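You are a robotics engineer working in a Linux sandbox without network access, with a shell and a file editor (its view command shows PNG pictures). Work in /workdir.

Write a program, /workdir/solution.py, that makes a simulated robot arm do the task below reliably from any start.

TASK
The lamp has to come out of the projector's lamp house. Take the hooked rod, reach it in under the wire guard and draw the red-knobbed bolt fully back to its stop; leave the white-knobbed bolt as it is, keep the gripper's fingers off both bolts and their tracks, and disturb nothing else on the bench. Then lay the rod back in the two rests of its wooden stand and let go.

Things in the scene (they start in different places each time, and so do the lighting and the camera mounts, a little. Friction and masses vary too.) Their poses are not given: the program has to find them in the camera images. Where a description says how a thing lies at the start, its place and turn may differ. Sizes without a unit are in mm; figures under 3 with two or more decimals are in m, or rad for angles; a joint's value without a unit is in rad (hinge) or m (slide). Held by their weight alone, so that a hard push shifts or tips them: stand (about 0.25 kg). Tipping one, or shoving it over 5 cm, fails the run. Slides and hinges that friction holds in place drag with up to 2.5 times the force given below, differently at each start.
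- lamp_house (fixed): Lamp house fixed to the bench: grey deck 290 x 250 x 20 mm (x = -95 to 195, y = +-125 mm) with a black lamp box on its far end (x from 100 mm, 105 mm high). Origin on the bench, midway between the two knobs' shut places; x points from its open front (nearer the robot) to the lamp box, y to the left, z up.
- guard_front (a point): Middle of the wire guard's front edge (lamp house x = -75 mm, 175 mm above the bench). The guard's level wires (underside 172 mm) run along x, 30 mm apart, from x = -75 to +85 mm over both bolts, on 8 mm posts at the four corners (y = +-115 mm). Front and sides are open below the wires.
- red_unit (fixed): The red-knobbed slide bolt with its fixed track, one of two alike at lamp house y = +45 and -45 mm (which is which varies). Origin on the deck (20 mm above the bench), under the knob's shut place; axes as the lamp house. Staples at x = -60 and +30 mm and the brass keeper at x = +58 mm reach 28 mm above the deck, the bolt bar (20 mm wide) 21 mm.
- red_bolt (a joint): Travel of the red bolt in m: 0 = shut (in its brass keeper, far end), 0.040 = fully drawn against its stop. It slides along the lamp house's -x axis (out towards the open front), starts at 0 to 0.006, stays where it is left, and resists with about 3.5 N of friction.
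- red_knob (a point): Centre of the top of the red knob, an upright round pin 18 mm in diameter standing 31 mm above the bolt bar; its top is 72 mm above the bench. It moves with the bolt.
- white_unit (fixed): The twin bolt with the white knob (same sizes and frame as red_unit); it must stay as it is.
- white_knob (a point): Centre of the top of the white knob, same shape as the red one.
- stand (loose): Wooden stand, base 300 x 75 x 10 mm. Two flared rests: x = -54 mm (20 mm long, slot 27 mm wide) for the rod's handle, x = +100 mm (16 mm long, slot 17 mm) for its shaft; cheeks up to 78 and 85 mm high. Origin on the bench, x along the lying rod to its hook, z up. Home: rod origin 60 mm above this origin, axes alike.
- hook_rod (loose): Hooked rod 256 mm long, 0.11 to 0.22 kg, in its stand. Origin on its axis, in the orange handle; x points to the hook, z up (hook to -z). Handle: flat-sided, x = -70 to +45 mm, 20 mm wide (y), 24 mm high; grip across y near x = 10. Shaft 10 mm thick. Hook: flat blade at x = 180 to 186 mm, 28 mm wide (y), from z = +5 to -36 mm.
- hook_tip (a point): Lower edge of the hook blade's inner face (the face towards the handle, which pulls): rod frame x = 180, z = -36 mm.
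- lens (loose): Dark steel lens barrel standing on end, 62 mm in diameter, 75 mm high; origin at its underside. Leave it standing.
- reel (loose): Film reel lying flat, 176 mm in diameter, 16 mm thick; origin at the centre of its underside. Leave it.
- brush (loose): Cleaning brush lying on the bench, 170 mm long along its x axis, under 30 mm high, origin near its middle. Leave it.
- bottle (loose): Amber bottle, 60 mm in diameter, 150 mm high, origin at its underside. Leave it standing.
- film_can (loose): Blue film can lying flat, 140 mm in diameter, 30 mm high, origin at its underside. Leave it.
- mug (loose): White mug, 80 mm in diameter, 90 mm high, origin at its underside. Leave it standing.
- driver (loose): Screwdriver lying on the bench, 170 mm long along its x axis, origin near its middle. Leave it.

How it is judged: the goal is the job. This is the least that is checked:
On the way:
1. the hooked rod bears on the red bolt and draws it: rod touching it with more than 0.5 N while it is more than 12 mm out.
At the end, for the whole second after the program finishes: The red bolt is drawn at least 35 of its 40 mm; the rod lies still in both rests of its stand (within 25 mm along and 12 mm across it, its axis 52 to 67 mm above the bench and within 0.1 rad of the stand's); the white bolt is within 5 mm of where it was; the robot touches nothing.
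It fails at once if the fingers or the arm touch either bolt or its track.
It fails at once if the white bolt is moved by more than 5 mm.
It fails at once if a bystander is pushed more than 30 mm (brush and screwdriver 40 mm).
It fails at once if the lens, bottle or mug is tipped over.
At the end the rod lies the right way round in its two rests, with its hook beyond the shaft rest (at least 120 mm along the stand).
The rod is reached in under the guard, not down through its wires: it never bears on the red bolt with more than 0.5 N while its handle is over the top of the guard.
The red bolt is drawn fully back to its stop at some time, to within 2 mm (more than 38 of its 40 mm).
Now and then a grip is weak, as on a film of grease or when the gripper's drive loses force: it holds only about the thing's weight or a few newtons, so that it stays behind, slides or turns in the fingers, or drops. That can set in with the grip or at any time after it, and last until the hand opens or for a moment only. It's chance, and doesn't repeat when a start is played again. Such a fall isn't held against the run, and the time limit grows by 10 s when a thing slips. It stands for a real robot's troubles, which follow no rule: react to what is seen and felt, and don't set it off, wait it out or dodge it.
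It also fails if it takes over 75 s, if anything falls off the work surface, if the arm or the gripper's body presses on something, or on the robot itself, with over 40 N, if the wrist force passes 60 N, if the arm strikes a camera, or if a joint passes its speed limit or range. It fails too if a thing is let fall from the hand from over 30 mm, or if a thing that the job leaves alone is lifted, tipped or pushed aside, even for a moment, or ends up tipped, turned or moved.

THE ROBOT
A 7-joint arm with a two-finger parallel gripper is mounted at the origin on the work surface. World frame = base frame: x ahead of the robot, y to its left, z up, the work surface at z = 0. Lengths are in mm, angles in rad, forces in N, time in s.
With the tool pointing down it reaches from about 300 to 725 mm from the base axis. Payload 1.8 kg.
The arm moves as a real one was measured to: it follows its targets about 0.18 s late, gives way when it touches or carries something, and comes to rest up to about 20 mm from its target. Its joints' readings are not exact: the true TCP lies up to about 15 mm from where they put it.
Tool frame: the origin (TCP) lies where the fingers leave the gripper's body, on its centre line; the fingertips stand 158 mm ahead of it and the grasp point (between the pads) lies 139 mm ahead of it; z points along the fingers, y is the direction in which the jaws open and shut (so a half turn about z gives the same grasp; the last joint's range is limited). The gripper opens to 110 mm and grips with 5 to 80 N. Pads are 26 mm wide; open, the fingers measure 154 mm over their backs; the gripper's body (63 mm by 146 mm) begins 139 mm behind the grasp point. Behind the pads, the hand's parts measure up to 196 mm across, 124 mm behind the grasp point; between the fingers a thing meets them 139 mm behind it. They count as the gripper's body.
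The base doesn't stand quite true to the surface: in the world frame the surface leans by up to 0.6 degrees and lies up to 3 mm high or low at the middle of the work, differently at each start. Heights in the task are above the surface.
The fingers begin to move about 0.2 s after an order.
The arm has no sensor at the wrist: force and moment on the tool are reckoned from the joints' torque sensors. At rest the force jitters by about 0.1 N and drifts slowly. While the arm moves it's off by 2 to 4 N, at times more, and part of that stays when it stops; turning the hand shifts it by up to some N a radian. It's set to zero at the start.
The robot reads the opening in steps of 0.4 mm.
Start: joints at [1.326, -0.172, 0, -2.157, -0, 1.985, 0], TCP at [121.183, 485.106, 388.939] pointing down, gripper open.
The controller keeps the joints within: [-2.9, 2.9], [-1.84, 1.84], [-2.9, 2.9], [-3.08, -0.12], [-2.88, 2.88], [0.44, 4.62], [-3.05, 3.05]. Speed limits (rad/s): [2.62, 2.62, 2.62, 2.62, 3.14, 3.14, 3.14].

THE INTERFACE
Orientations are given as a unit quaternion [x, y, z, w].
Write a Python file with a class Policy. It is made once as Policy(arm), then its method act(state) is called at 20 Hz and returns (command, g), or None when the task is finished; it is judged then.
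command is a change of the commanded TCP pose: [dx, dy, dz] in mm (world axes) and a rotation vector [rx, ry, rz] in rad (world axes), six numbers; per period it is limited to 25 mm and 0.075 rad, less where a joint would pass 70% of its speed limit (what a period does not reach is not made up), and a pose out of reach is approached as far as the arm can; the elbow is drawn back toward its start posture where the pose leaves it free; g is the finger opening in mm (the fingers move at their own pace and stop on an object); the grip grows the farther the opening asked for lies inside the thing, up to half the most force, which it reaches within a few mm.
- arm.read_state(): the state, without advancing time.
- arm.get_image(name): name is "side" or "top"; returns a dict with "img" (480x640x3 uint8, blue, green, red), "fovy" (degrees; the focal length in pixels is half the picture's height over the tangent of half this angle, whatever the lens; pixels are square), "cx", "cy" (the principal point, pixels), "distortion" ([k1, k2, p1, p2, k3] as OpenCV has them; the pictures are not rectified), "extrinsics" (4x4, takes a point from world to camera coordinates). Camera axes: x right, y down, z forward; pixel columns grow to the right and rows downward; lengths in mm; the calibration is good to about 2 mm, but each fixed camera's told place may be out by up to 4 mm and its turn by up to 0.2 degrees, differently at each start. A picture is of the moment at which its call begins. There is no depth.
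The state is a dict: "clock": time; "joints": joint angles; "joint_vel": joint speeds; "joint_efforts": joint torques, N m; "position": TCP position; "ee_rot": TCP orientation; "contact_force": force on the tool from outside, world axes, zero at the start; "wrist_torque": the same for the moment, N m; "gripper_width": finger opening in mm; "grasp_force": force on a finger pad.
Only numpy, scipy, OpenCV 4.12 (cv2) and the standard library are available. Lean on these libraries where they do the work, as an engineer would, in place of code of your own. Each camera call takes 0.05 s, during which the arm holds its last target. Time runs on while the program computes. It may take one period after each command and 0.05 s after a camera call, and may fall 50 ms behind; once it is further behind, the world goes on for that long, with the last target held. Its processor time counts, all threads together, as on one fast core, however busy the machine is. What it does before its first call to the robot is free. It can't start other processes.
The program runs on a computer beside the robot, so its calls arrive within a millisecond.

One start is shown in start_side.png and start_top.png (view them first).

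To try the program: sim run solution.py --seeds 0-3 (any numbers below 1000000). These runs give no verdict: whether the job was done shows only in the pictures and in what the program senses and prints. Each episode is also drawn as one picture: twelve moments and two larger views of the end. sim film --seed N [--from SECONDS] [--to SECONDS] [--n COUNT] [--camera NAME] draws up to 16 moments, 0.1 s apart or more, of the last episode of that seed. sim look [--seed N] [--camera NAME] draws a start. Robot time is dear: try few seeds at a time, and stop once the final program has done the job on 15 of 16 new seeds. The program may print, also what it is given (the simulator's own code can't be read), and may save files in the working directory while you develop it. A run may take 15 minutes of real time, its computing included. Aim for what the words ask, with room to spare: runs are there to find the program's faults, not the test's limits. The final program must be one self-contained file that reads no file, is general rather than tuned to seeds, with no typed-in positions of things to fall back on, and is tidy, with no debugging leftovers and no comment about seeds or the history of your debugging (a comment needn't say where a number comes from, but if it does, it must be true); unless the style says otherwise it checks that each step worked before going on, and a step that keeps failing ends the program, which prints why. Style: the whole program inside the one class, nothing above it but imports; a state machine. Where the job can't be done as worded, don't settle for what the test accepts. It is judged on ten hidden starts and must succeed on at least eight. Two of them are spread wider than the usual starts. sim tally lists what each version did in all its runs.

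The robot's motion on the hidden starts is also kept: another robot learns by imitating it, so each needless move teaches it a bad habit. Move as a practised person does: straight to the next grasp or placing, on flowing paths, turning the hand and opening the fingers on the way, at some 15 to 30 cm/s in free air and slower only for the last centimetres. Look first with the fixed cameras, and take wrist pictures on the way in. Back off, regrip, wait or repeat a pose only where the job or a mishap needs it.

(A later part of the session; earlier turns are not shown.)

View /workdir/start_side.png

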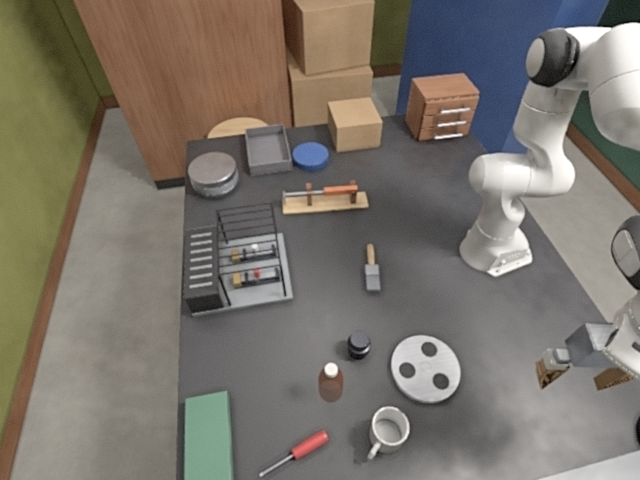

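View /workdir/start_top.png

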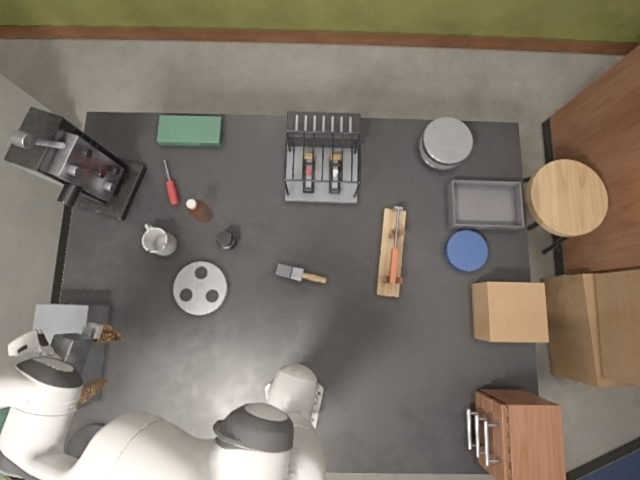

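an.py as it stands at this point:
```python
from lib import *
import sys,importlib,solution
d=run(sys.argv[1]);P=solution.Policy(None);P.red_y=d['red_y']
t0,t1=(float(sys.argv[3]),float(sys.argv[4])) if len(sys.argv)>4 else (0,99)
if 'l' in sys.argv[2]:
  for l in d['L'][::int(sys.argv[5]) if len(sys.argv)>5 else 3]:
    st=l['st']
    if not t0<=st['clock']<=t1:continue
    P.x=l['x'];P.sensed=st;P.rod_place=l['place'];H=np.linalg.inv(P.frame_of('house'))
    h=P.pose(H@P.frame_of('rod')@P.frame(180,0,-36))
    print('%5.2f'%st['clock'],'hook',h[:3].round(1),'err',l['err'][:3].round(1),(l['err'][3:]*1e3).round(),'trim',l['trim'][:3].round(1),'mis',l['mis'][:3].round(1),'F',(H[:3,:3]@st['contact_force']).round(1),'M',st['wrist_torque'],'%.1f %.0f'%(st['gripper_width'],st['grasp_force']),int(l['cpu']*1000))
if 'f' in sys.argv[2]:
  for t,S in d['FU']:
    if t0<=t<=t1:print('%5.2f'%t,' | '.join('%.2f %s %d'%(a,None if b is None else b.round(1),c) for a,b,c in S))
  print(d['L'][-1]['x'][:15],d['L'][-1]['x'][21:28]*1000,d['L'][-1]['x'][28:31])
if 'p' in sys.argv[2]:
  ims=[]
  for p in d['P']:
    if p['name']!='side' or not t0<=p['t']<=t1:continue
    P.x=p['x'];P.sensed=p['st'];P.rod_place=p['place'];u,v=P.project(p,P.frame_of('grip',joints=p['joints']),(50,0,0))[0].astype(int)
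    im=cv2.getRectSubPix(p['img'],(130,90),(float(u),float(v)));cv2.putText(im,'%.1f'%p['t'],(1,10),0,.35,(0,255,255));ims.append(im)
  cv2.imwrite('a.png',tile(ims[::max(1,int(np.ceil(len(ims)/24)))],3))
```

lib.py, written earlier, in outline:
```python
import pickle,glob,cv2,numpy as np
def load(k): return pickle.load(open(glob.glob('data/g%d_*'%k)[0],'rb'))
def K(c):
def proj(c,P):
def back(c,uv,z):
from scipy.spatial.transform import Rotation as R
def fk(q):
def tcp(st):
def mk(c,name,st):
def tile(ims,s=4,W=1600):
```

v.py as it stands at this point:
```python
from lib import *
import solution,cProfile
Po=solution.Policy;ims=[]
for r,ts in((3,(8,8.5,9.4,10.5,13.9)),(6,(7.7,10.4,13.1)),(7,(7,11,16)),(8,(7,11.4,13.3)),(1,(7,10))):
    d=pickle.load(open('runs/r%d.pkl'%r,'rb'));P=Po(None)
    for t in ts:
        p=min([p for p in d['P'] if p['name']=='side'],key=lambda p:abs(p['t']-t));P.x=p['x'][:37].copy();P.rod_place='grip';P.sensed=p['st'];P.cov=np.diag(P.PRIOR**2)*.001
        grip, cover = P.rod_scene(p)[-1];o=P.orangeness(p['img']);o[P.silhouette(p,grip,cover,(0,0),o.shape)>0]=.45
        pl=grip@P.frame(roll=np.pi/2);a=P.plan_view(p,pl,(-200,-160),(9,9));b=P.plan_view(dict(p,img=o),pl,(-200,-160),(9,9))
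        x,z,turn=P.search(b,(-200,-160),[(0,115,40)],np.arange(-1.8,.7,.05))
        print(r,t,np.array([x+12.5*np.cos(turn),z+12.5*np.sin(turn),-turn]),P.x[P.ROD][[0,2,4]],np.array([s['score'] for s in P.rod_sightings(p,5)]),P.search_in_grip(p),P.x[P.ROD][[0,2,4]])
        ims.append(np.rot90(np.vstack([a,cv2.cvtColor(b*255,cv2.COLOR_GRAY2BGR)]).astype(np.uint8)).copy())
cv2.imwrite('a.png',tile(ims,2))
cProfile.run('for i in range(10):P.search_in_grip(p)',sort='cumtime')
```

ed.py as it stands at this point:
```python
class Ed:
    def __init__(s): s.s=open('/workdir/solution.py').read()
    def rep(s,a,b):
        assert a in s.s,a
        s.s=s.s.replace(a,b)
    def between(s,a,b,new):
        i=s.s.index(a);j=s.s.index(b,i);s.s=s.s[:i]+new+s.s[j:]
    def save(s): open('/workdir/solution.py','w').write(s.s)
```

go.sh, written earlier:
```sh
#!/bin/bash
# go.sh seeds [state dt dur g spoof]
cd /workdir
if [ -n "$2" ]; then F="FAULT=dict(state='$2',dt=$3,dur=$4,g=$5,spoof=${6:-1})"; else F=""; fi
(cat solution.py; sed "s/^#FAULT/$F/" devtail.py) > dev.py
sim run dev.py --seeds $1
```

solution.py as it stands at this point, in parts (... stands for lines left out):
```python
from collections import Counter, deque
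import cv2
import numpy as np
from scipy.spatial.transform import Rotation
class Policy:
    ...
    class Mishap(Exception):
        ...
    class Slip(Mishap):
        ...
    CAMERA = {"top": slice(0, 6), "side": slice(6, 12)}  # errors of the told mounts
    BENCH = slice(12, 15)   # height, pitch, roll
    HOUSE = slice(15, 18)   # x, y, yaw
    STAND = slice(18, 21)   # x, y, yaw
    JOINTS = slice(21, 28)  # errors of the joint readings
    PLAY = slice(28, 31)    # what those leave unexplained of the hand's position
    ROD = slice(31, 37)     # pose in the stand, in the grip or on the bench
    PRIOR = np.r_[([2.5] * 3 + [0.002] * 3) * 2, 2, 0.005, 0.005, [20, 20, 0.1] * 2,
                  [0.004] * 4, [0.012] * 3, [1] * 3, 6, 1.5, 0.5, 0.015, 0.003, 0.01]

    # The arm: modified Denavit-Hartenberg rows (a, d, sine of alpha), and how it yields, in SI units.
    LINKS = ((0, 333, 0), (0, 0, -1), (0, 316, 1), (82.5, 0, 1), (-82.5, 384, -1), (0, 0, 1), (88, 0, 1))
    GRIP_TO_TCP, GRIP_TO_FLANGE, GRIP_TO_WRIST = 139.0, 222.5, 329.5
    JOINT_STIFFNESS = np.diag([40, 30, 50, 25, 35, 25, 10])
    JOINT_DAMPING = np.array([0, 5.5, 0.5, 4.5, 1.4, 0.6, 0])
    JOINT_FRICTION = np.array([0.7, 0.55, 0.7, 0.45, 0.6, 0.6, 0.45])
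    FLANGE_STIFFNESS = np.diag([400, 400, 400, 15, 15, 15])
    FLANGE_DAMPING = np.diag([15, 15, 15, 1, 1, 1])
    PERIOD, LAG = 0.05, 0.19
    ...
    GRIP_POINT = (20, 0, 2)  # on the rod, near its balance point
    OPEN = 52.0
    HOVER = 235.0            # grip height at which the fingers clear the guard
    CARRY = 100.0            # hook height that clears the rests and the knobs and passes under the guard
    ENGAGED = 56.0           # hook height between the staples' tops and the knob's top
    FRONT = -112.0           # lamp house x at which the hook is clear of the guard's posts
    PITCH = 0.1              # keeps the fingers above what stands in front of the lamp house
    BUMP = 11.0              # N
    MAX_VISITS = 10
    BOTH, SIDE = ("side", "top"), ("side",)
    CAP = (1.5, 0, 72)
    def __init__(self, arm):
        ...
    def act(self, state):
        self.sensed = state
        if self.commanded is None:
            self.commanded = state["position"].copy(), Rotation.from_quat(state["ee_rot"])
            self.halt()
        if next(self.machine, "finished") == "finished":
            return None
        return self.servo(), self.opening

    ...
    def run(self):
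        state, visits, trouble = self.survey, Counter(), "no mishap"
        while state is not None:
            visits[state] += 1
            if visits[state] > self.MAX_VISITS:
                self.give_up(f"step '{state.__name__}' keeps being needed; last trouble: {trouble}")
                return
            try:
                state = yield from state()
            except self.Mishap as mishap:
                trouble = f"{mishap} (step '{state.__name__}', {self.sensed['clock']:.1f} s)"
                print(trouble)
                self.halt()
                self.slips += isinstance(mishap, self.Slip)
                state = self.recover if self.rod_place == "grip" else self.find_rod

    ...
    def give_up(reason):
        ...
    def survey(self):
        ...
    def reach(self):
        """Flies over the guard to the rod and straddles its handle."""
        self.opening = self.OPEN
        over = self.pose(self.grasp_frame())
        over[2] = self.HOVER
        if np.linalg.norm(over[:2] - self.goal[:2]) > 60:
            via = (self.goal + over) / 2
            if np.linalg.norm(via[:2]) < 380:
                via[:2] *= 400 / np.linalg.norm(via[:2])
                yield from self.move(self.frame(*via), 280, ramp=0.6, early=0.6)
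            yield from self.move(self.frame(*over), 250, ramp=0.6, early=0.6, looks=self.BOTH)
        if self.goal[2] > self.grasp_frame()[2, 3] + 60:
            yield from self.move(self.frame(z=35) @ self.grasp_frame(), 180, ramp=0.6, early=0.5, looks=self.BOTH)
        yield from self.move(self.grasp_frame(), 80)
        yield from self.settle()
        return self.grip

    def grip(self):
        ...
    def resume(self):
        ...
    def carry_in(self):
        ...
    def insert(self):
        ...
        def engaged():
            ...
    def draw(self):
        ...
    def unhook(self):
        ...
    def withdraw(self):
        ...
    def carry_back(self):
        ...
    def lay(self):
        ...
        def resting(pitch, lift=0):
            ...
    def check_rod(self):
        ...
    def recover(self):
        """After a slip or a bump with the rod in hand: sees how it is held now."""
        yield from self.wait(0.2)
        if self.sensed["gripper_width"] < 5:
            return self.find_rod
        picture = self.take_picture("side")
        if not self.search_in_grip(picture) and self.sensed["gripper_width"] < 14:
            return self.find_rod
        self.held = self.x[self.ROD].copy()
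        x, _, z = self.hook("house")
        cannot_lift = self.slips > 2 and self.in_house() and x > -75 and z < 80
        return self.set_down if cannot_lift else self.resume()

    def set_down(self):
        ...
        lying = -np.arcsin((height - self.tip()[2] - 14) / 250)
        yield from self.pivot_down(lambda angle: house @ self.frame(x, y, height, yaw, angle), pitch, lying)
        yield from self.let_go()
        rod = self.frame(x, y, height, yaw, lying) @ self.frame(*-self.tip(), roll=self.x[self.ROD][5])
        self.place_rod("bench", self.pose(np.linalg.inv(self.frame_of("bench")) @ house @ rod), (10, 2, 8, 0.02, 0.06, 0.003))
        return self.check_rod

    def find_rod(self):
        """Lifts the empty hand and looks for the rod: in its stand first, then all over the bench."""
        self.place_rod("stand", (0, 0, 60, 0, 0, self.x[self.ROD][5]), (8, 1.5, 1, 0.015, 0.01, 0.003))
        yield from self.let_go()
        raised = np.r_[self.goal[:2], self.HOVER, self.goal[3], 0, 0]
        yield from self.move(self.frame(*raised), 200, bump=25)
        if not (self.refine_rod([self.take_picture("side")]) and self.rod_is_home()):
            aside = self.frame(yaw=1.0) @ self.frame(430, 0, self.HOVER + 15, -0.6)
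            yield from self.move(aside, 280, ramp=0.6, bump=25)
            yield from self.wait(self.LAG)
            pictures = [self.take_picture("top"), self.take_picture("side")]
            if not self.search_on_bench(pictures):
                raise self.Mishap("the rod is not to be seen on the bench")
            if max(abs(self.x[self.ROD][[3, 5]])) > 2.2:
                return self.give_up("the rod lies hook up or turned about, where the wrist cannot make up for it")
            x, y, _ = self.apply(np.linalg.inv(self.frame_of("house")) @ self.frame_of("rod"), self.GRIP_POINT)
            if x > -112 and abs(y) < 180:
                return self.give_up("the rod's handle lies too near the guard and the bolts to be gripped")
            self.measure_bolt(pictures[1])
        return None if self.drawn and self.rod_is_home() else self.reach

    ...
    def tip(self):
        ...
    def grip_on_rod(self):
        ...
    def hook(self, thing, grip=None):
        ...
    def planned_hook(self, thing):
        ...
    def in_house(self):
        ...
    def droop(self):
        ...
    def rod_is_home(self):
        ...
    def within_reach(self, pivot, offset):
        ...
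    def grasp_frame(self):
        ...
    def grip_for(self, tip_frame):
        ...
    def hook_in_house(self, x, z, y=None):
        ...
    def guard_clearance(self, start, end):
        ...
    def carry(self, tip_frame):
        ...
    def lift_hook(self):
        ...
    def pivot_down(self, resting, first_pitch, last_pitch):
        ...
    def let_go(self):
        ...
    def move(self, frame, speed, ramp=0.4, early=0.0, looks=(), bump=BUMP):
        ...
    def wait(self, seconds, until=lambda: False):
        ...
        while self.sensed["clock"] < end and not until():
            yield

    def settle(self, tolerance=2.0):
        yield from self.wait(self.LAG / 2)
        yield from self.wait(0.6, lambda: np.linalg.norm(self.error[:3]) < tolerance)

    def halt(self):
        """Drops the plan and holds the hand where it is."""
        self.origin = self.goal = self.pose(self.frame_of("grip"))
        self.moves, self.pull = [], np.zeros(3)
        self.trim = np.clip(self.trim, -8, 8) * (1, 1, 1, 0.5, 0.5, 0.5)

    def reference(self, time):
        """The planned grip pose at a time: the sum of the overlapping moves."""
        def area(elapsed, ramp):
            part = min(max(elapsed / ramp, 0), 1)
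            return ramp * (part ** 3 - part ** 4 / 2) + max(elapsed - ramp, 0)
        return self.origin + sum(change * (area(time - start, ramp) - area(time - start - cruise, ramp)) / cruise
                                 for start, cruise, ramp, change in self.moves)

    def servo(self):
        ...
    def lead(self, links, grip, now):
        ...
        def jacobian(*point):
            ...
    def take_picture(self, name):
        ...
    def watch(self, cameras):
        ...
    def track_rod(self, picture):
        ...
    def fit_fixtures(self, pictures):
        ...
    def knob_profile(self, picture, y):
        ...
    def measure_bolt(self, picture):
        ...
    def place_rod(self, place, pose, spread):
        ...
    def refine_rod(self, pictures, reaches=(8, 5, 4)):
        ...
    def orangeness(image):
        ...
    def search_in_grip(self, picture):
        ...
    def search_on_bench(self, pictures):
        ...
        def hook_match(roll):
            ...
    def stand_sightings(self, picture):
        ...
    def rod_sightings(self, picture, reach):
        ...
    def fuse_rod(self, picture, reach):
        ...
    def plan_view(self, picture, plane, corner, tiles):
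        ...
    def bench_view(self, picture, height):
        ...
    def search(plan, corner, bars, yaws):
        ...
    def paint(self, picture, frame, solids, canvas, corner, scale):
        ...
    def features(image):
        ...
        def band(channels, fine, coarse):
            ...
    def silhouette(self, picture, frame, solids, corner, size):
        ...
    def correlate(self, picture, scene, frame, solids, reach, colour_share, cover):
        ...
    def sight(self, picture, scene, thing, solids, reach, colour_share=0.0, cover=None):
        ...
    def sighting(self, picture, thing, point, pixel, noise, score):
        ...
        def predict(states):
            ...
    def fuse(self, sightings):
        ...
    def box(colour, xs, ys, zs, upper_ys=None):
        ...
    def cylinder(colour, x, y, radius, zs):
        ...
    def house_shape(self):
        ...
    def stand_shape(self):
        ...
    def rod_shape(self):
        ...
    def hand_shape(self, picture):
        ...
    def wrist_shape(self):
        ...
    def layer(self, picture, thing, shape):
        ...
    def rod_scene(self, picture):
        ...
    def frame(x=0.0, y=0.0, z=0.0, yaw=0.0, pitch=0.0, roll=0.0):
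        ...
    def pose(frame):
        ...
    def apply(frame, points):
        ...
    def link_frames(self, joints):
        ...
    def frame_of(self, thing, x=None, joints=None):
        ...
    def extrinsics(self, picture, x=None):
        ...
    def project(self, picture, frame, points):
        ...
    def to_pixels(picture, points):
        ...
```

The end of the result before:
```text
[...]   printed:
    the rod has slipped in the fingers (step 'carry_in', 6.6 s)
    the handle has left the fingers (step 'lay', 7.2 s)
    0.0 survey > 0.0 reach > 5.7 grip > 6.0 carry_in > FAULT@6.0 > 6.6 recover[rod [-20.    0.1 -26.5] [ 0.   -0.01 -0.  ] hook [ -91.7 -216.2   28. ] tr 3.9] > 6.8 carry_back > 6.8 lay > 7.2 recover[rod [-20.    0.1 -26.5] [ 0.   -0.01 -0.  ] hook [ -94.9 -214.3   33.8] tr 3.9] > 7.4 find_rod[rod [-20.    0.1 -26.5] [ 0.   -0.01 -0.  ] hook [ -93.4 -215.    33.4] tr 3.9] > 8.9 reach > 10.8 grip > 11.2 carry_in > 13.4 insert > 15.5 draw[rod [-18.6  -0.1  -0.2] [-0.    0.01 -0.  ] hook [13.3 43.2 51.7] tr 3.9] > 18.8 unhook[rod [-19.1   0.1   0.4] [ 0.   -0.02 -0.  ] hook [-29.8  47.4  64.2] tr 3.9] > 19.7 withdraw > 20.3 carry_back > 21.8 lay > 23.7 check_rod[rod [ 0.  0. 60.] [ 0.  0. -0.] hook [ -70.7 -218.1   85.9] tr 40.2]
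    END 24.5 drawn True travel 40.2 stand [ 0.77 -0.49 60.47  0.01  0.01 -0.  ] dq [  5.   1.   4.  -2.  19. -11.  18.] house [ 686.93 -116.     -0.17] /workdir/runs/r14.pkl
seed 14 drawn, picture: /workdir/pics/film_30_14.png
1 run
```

```bash
cd /workdir; python3 an.py 14 l 6 8.2 2 | cut -c1-170; cat > v.py <<'E'
from lib import *
import solution
P=solution.Policy(None);ims=[]
for r in (0,1,2,5,6,7,8,12,13,14):
    d=run(r);n=0
    for p in d['P']:
        if p['name']!='top' or p['place']!='grip':continue
        P.x=p['x'][:37].copy();P.rod_place='grip';P.sensed=p['st'];F=P.frame_of('rod',joints=p['joints'])
        s=P.sight(p,P.layer(p,'rod',P.rod_shape()),'rod',[P.box((0,0,0),(130,186),(-5,5),(-5,5))],4)
        if s['score']>.5:
            print(r,round(p['t'],1),round(s['score'],2),(s['pixel']-s['predict']([P.x])[0])*3.1,'j7',round(P.x[27]*1000));n+=1
            if n<3:
                uv=P.project(p,F,[(183,0,0),(140,0,0),(100,0,0)]);c=uv[1].round().astype(int);im=cv2.resize(p['img'][c[1]-25:c[1]+25,c[0]-20:c[0]+20],None,fx=5,fy=5,interpolation=cv2.INTER_CUBIC)
                for q in uv:cv2.circle(im,tuple(((q-c+[20,25]+.5)*5).astype(int).tolist()),2,(0,255,0),-1)
                ims.append(im)
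cv2.imwrite('a.png',tile(ims,1))
E
python3 v.py
```

View /workdir/a.png

```text
 6.04 hook [ -91.3 -218.3   25.7] err [-0.7 -0.7 -0. ] [ 0.  3. -3.] trim [-0.3  1.6  3.6] mis [-0.5 -9.7  1.3] F [0.5 0.2 0.8] M [-0.05  0.2  -0.08] 17.8 40 131
 6.19 hook [ -91.2 -218.5   25.9] err [-0.7 -0.6 -0. ] [ 2.  5. -5.] trim [-0.5  1.4  3.6] mis [-0.5 -9.6  1.3] F [0.2 0.4 2.2] M [-0.02  0.33 -0.06] 15.6 40 0
 6.29 hook [ -91.2 -218.4   26. ] err [-0.8 -0.4  0. ] [ 1.  5. -4.] trim [-0.7  1.3  3.6] mis [-0.5 -9.6  1.3] F [ 0.3  0.3 -1.9] M [ 0.02  0.08 -0.04] 15.6 40 1
 6.44 hook [ -92.1 -218.2   28.4] err [ 0.2 -0.3  3.8] [-3. -1.  1.] trim [-0.7  1.2  4.2] mis [-0.5 -9.6  1.3] F [-0.   1.  -2.2] M [-0.15  0.07 -0.05] 17.8 40 5
 6.54 hook [ -92.3 -217.2   36. ] err [ 0.2 -1.   7.2] [-4. -3.  2.] trim [-0.7  1.   5.8] mis [-0.5 -9.6  1.3] F [-0.9  1.6 -3.9] M [-0.28  0.03 -0.02] 17.8 40 3
 6.64 hook [ -91.7 -216.2   28. ] err [0.1 0.1 0. ] [ 0. -0.  0.] trim [-0.7  0.9  6.8] mis [-0.5 -9.6  1.3] F [-1.3  2.3 -1.7] M [-0.19 -0.01  0.02] 17.8 40 342
 6.79 hook [ -87.6 -215.9   60.8] err [ -3.1   0.8 -31.1] [ 1. 10. -1.] trim [-1.3  1.   0. ] mis [-0.7 -9.8  1.3] F [-0.5  0.6  0.6] M [-0.25 -0.06  0.04] 20.0 0 3
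 6.94 hook [ -89.3 -215.3   61.2] err [ -1.4  -0.4 -30.9] [ 2. 14. -2.] trim [-2.1  1.1 -8.8] mis [-0.8 -9.9  1.3] F [-1.6 -0.2  1.3] M [-0.07 -0.04  0.13] 20.0 0 330
 7.22 hook [ -94.8 -214.4   32.9] err [-0.1  0.1  0.8] [-0. -0.  0.] trim [-2.1  1.1 -7.9] mis [-0.7 -9.8  1.3] F [-0.2  1.4  7.9] M [ 0.23 -0.24  0.01] 0.4 4 0
 7.32 hook [ -93.4 -214.9   33.4] err [-1.3  0.7  0.5] [0. 1. 2.] trim [-2.4  1.3 -7.6] mis [-0.7 -9.8  1.3] F [-0.5  1.3  5.7] M [ 0.05  0.29 -0.06] 0.4 2 3
 7.42 hook [ -90.2 -220.3   24. ] err [-1.3  0.8  0.5] [0. 1. 2.] trim [-2.4  1.3 -7.6] mis [-0.7 -9.8  1.3] F [-0.6  1.2  4.6] M [-0.07  0.07 -0.01] 0.4 3 2
 7.52 hook [ -90.2 -220.3   24. ] err [-1.3  0.8  0.5] [0. 1. 1.] trim [-2.4  1.3 -7.6] mis [-0.7 -9.8  1.3] F [-0.4  1.3  4.9] M [-0.05  0.08 -0.02] 0.4 3 0
 7.62 hook [ -90.2 -220.3   24. ] err [-1.3  0.7  0.6] [0. 1. 1.] trim [-2.4  1.3 -7.6] mis [-0.7 -9.8  1.3] F [-0.8  1.6  5.2] M [0.08 0.02 0.01] 9.4 3 1
 7.72 hook [ -90.2 -220.3   24. ] err [-1.2 -0.1  1.4] [-1. -0.  0.] trim [-2.6  1.3 -7.5] mis [-0.6 -9.8  1.3] F [ 0.1  0.6 -1.5] M [-0.2  -0.1  -0.02] 42.3 0 4
 7.82 hook [ -90.2 -220.3   24. ] err [-0.1 -0.8  3.7] [-1. -4. -2.] trim [-2.7  1.1 -6.7] mis [-0.6 -9.8  1.3] F [-0.9  0.4 -1.2] M [-0.08 -0.08  0.07] 50.7 0 3
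 7.92 hook [ -90.2 -220.3   24. ] err [ 0.7 -1.   5.1] [-0. -7. -3.] trim [-2.5  0.8 -5.4] mis [-0.6 -9.8  1.3] F [-0.8  0.6 -0.1] M [ 0.04 -0.    0.03] 51.8 0 2
 8.02 hook [ -90.2 -220.3   24. ] err [ 0.6 -0.6  5.9] [ 0. -6. -3.] trim [-2.3  0.7 -4. ] mis [-0.6 -9.8  1.3] F [-0.3  1.1 -0.4] M [-0.03 -0.01 -0.02] 52.2 0 3
 8.12 hook [ -90.2 -220.3   24. ] err [-0.3  0.   8.7] [-1. -2. -1.] trim [-2.3  0.6 -1.9] mis [-0.6 -9.8  1.3] F [-0.9  2.  -1.5] M [-0.13 -0.05 -0.01] 52.2 0 3
0 9.6 0.69 [ 0.29 -3.06] j7 -1
0 16.9 0.77 [ 0.15 -9.53] j7 -1
0 17.4 0.67 [-0.23 -1.59] j7 -1
1 8.2 0.64 [-9.58 -4.9 ] j7 -5
1 15.5 0.56 [-7.13 -7.68] j7 -7
2 18.1 0.56 [-1.45 -1.41] j7 -15
5 17.9 0.59 [-1.71 -0.07] j7 -7
7 8.2 0.86 [-3.11 -9.16] j7 2
7 16.3 0.54 [6.09 0.38] j7 -9
8 9.9 0.54 [-1.08 -0.61] j7 -6
8 21.4 0.65 [-0.2  -0.45] j7 -5
12 9.3 0.58 [ 5.82 -7.54] j7 -9
12 20.3 0.64 [0.49 2.78] j7 -15
13 26.1 0.61 [2.38 0.28] j7 -22
14 22.0 0.74 [-0.54 -0.35] j7 18
```

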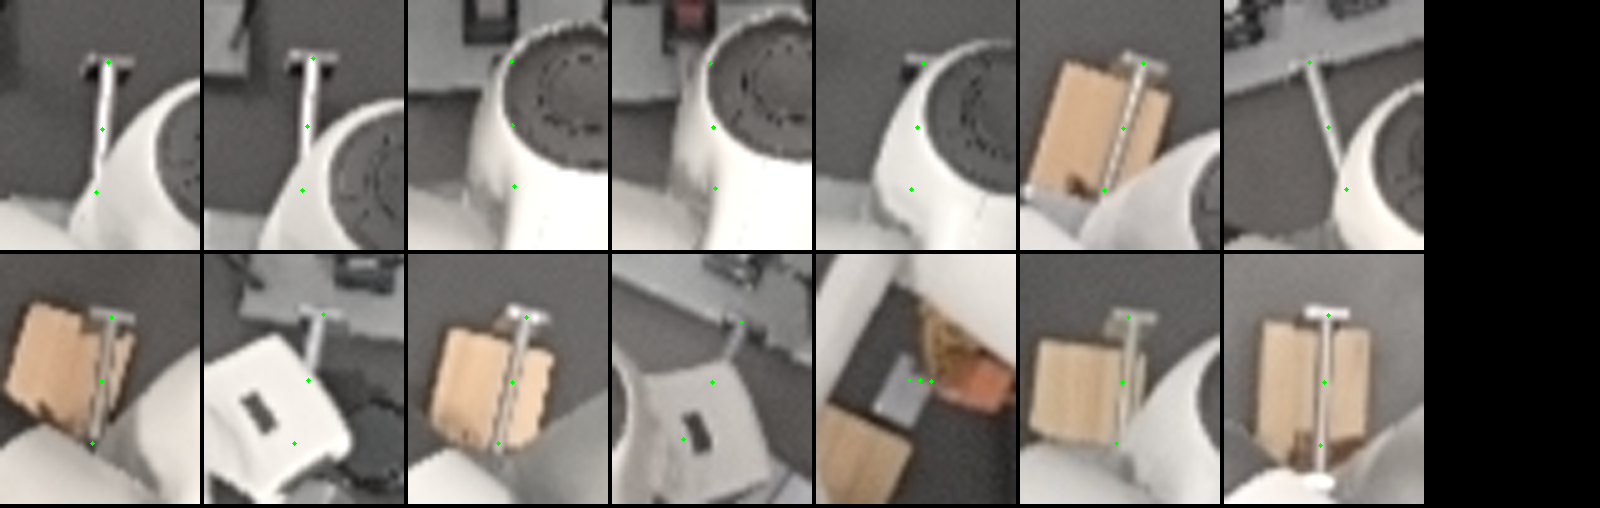

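```bash
cd /workdir; python3 - <<'E'
from ed import *
e=Ed()
e.between("    def halt(self):","    def reference(",'''    def halt(self, coast=False):
        """Drops the plan and holds the hand where it is, or where the commands already sent will bring it."""
        now = self.sensed["clock"]
        here = self.pose(self.frame_of("grip"))
        self.origin, self.goal = (self.reference(now - self.LAG), self.reference(now)) if coast else (here, here)
        self.moves = [(now - self.LAG - 0.05, self.LAG, 0.1, self.goal - self.origin)]
        self.pull = np.zeros(3)
        self.trim = np.clip(self.trim, -8, 8) * (1, 1, 1, 0.5, 0.5, 0.5)

''')
e.rep('''                self.halt()
                self.slips += isinstance(mishap, self.Slip)
''','''                slipped = isinstance(mishap, self.Slip)
                self.halt(coast=slipped)
                self.slips += slipped
''')
e.rep("yield from self.wait(0.2)\n        if self.sensed[\"gripper_width\"] < 5","yield from self.wait(0.3)\n        if self.sensed[\"gripper_width\"] < 5")
e.rep("[0.004] * 4, [0.012] * 3,","[0.004] * 4, 0.012, 0.012, 0.007,")
e.between("    def find_rod(self):","            if max(abs(",'''    def find_rod(self):
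        """Looks for the rod with the hand open: in its stand first, then with the arm aside all over the bench."""
        self.place_rod("stand", (0, 0, 60, 0, 0, self.x[self.ROD][5]), (8, 1.5, 1, 0.015, 0.01, 0.003))
        yield from self.let_go()
        if self.goal[2] < 110:
            yield from self.move(self.frame(z=120 - self.goal[2]) @ self.frame(*self.goal), 180, bump=25)
        if not (self.refine_rod([self.take_picture("side")]) and self.rod_is_home()):
            yield from self.move(self.frame(*self.goal[:2], self.HOVER, self.goal[3]), 220, early=0.25, bump=25)
            yield from self.move(self.frame(yaw=1.0) @ self.frame(430, 0, self.HOVER + 15, -0.6), 280, ramp=0.6, bump=25)
            pictures = [self.take_picture("top"), self.take_picture("side")]
            if not self.search_on_bench(pictures):
                raise self.Mishap("the rod is not to be seen on the bench")
''')
e.rep('''            via = (self.goal + over) / 2
''','''            if self.goal[2] < self.HOVER - 30:
                yield from self.move(self.frame(*self.goal[:2], self.HOVER, self.goal[3]), 220, early=0.25)
            via = (self.goal + over) / 2
''')
e.save()
E
./go.sh 15 carry_back 0.2 0.45 19.97; ./go.sh 16 draw 1.6 99 19.92; ./go.sh 17 draw 1.6 0.8 24; ./go.sh 18 lay 0.0 0.8 24
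```

```text
seed 15: ran (29.45 s, 0.4 s of it while the program computed)
  peaks (forces smoothed over 0.04 s; joint_speed as a share of its limit): {'wrist_N': 14.66, 'joint_speed': 0.25}
  printed:
    the grip has lost its force (step 'carry_back', 15.5 s)
    0.0 survey > 0.0 reach > 5.3 grip > 5.7 carry_in > 8.1 insert > 10.1 draw[rod [-17.    0.1  -4.2] [-0.   -0.01 -0.  ] hook [10.4 42.8 53.4] tr 5.9] > 13.3 unhook[rod [-16.7   0.1  -5.6] [-0.   -0.04 -0.  ] hook [-29.8  46.   62.1] tr 5.9] > 14.2 withdraw > 14.8 carry_back > FAULT@15.0 > 15.5 recover[rod [-16.3   0.   -5.5] [-0.   -0.01 -0.  ] hook [-128.6  -26.2   97.1] tr 39.6] > 15.8 find_rod[rod [-16.3   0.   -5.5] [-0.   -0.01 -0.  ] hook [-136.5  -78.6   97.4] tr 39.6] > 19.0 reach > 23.0 grip > 23.4 carry_back > 25.4 lay > 27.2 check_rod[rod [ 0.  0. 60.] [ 0.  0. -0.] hook [-178.8 -319.1   93.3] tr 40.0]
    END 28.1 drawn True travel 40.0 stand [-2.04  0.12 58.07  0.    0.01 -0.  ] dq [ 7.  5.  5. -1. 20. -7. -3.] house [709.63   7.62   0.01] /workdir/runs/r15.pkl
seed 15 drawn, picture: /workdir/pics/film_31_15.png
1 run
seed 16: ran (67.18 s, 0.68 s of it while the program computed)
  peaks (forces smoothed over 0.04 s; joint_speed as a share of its limit): {'wrist_N': 9.51, 'joint_speed': 0.27}
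  printed:
    the rod has slipped in the fingers (step 'draw', 12.2 s)
    the handle has left the fingers (step 'withdraw', 12.7 s)
    The bolt is only 9 mm out; hooking it again
    The bolt is only 9 mm out; hooking it again
    The bolt is only 9 mm out; hooking it again
    The bolt is only 9 mm out; hooking it again
    The bolt is only 9 mm out; hooking it again
    The bolt is only 9 mm out; hooking it again
    The bolt is only 9 mm out; hooking it again
    The bolt is only 9 mm out; hooking it again
    The bolt is only 9 mm out; hooking it again
    Giving up: step 'insert' keeps being needed; last trouble: the handle has left the fingers (step 'withdraw', 12.7 s)
    0.0 survey > 0.0 reach > 5.6 grip > 5.9 carry_in > 8.1 insert > 10.1 draw[rod [-22.6  -0.    1.3] [0.   0.01 0.  ] hook [ 12.1 -43.1  56.3] tr 4.6] > FAULT@11.7 > 12.2 recover[rod [  1.1   0.  -29.1] [ 0.   -0.44  0.  ] hook [  0.7 -46.1  90.2] tr 4.6] > 12.5 withdraw > 12.7 recover[rod [  1.1   0.  -29.1] [ 0.   -0.44  0.  ] hook [ 15.2 -50.9 118.4] tr 4.6] > 13.0 find_rod[rod [  1.1   0.  -29.1] [ 0.   -0.44  0.  ] hook [  8.5 -49.3 111.5] tr 4.6] > 16.9 reach > 21.1 grip > 21.5 insert > 24.6 draw[rod [-19.   -0.1   0.3] [ 0.   -0.13 -1.57] hook [  5.  -46.3  58. ] tr 10.7] > 26.7 unhook[rod [-18.7  -0.1  -1.6] [ 0.   -0.17 -1.57] hook [-49.5 -44.5  61.2] tr 10.7] > 27.6 insert > 29.2 draw[rod [-19.8  -0.2   0.1] [ 0.   -0.15 -1.57] hook [ 10.4 -46.9  58.2] tr 9.4] > 31.4 unhook[rod [-19.6  -0.2  -1.5] [ 0.   -0.18 -1.57] hook [-50.7 -45.5  63.1] tr 9.4] > 32.3 insert > 33.9 draw[rod [-20.7  -0.2   0.1] [ 0.   -0.15 -1.57] hook [ 10.8 -46.1  58.4] tr 9.3] > 36.2 unhook[rod [-20.1  -0.2  -1.9] [ 0.   -0.2  -1.57] hook [-49.6 -46.2  63.7] tr 9.3] > 37.1 insert > 38.7 draw[rod [-21.3  -0.3  -0.2] [ 0.   -0.16 -1.57] hook [ 11.4 -45.8  58.8] tr 9.2] > 41.0 unhook[rod [-20.8  -0.3  -2.4] [ 0.   -0.2  -1.57] hook [-49.8 -44.1  62.8] tr 9.2] > 41.9 insert > 43.5 draw[rod [-21.9  -0.4  -0.4] [ 0.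   -0.17 -1.57] hook [ 11.3 -44.3  59.3] tr 9.2] > 45.7 unhook[rod [-21.   -0.4  -2.4] [ 0.   -0.2  -1.57] hook [-50.2 -46.4  61.8] tr 9.2] > 46.6 insert > 48.2 draw[rod [-22.1  -0.4  -0.4] [ 0.   -0.16 -1.57] hook [ 11.3 -44.7  58.8] tr 9.2] > 50.5 unhook[rod [-21.6  -0.4  -2.7] [ 0.   -0.2  -1.57] hook [-50.1 -44.8  62.3] tr 9.2] > 51.4 insert > 53.0 draw[rod [-22.3  -0.4  -0.5] [ 0.   -0.17 -1.57] hook [ 11.3 -45.   59. ] tr 9.2] > 55.3 unhook[rod [-21.5  -0.4  -2.9] [ 0.   -0.2  -1.57] hook [-48.2 -45.1  61.6] tr 9.2] > 56.2 insert > 57.8 draw[rod [-22.6  -0.4  -0.8] [ 0.   -0.17 -1.57] hook [ 11.4 -45.2  58.9] tr 9.2] > 60.0 unhook[rod [-21.6  -0.4  -2.8] [ 0.   -0.2  -1.57] hook [-49.7 -45.4  61. ] tr 9.2] > 60.9 insert > 62.5 draw[rod [-22.5  -0.5  -0.7] [ 0.   -0.17 -1.57] hook [ 11.3 -44.9  58.9] tr 9.2] > 64.8 unhook[rod [-21.9  -0.4  -3.2] [ 0.   -0.2  -1.57] hook [-48.4 -44.8  61.4] tr 9.2]
    END 65.7 drawn False travel 9.2 grip [-23.08  -0.45  -1.54   0.    -0.18  -1.57] dq [  6.   0.   0.  -1.  11.  -5. -24.] house [618.11 -29.8    0.01] /workdir/runs/r16.pkl
seed 16 drawn, picture: /workdir/pics/film_32_16.png
1 run
seed 17: stopped at 75.00 s: out of time (75.0 s, 0.46 s of it while the program computed)
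  peaks (forces smoothed over 0.04 s; joint_speed as a share of its limit): {'wrist_N': 7.7, 'joint_speed': 0.27}
  printed:
    the rod has slipped in the fingers (step 'draw', 11.1 s)
    the rod has slipped in the fingers (step 'carry_back', 14.2 s)
    the rod has slipped in the fingers (step 'draw', 24.5 s)
    the rod has slipped in the fingers (step 'carry_back', 28.5 s)
    the rod has slipped in the fingers (step 'draw', 37.6 s)
    the rod has slipped in the fingers (step 'draw', 50.0 s)
    the handle has left the fingers (step 'unhook', 64.8 s)
seed 17 drawn, picture: /workdir/pics/film_33_17.png
1 run
seed 18: ran (21.97 s, 0.28 s of it while the program computed)
  peaks (forces smoothed over 0.04 s; joint_speed as a share of its limit): {'wrist_N': 13.05, 'joint_speed': 0.26}
  printed:
    the rod has slipped in the fingers (step 'lay', 18.5 s)
    0.0 survey > 0.0 reach > 5.8 grip > 6.2 carry_in > 9.2 insert > 11.2 draw[rod [-21.7   0.    1.2] [ 0.  0. -0.] hook [10.4 44.8 55.5] tr 5.3] > 14.1 unhook[rod [-21.7   0.1   1. ] [ 0.   -0.02 -0.  ] hook [-30.9  42.1  63.5] tr 5.3] > 15.0 withdraw > 15.6 carry_back > 17.9 lay > FAULT@17.9 > 18.5 recover[rod [-17.8   0.  -45.2] [ 0.   -0.23 -0.  ] hook [  13.1 -387.2   71.6] tr 40.6] > 18.8 carry_back > 18.8 lay > 19.7 check_rod[rod [ 0.  0. 60.] [ 0.  0. -0.] hook [  28.4 -383.7  105.1] tr 40.6]
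    END 20.6 drawn True travel 40.6 stand [ 3.8   0.24 58.55 -0.   -0.01 -0.  ] dq [ 3.  3.  6. -4. 20. -8. -0.] house [594.99 -22.22  -0.16] /workdir/runs/r17.pkl
seed 18 drawn, picture: /workdir/pics/film_34_18.png
1 run
```

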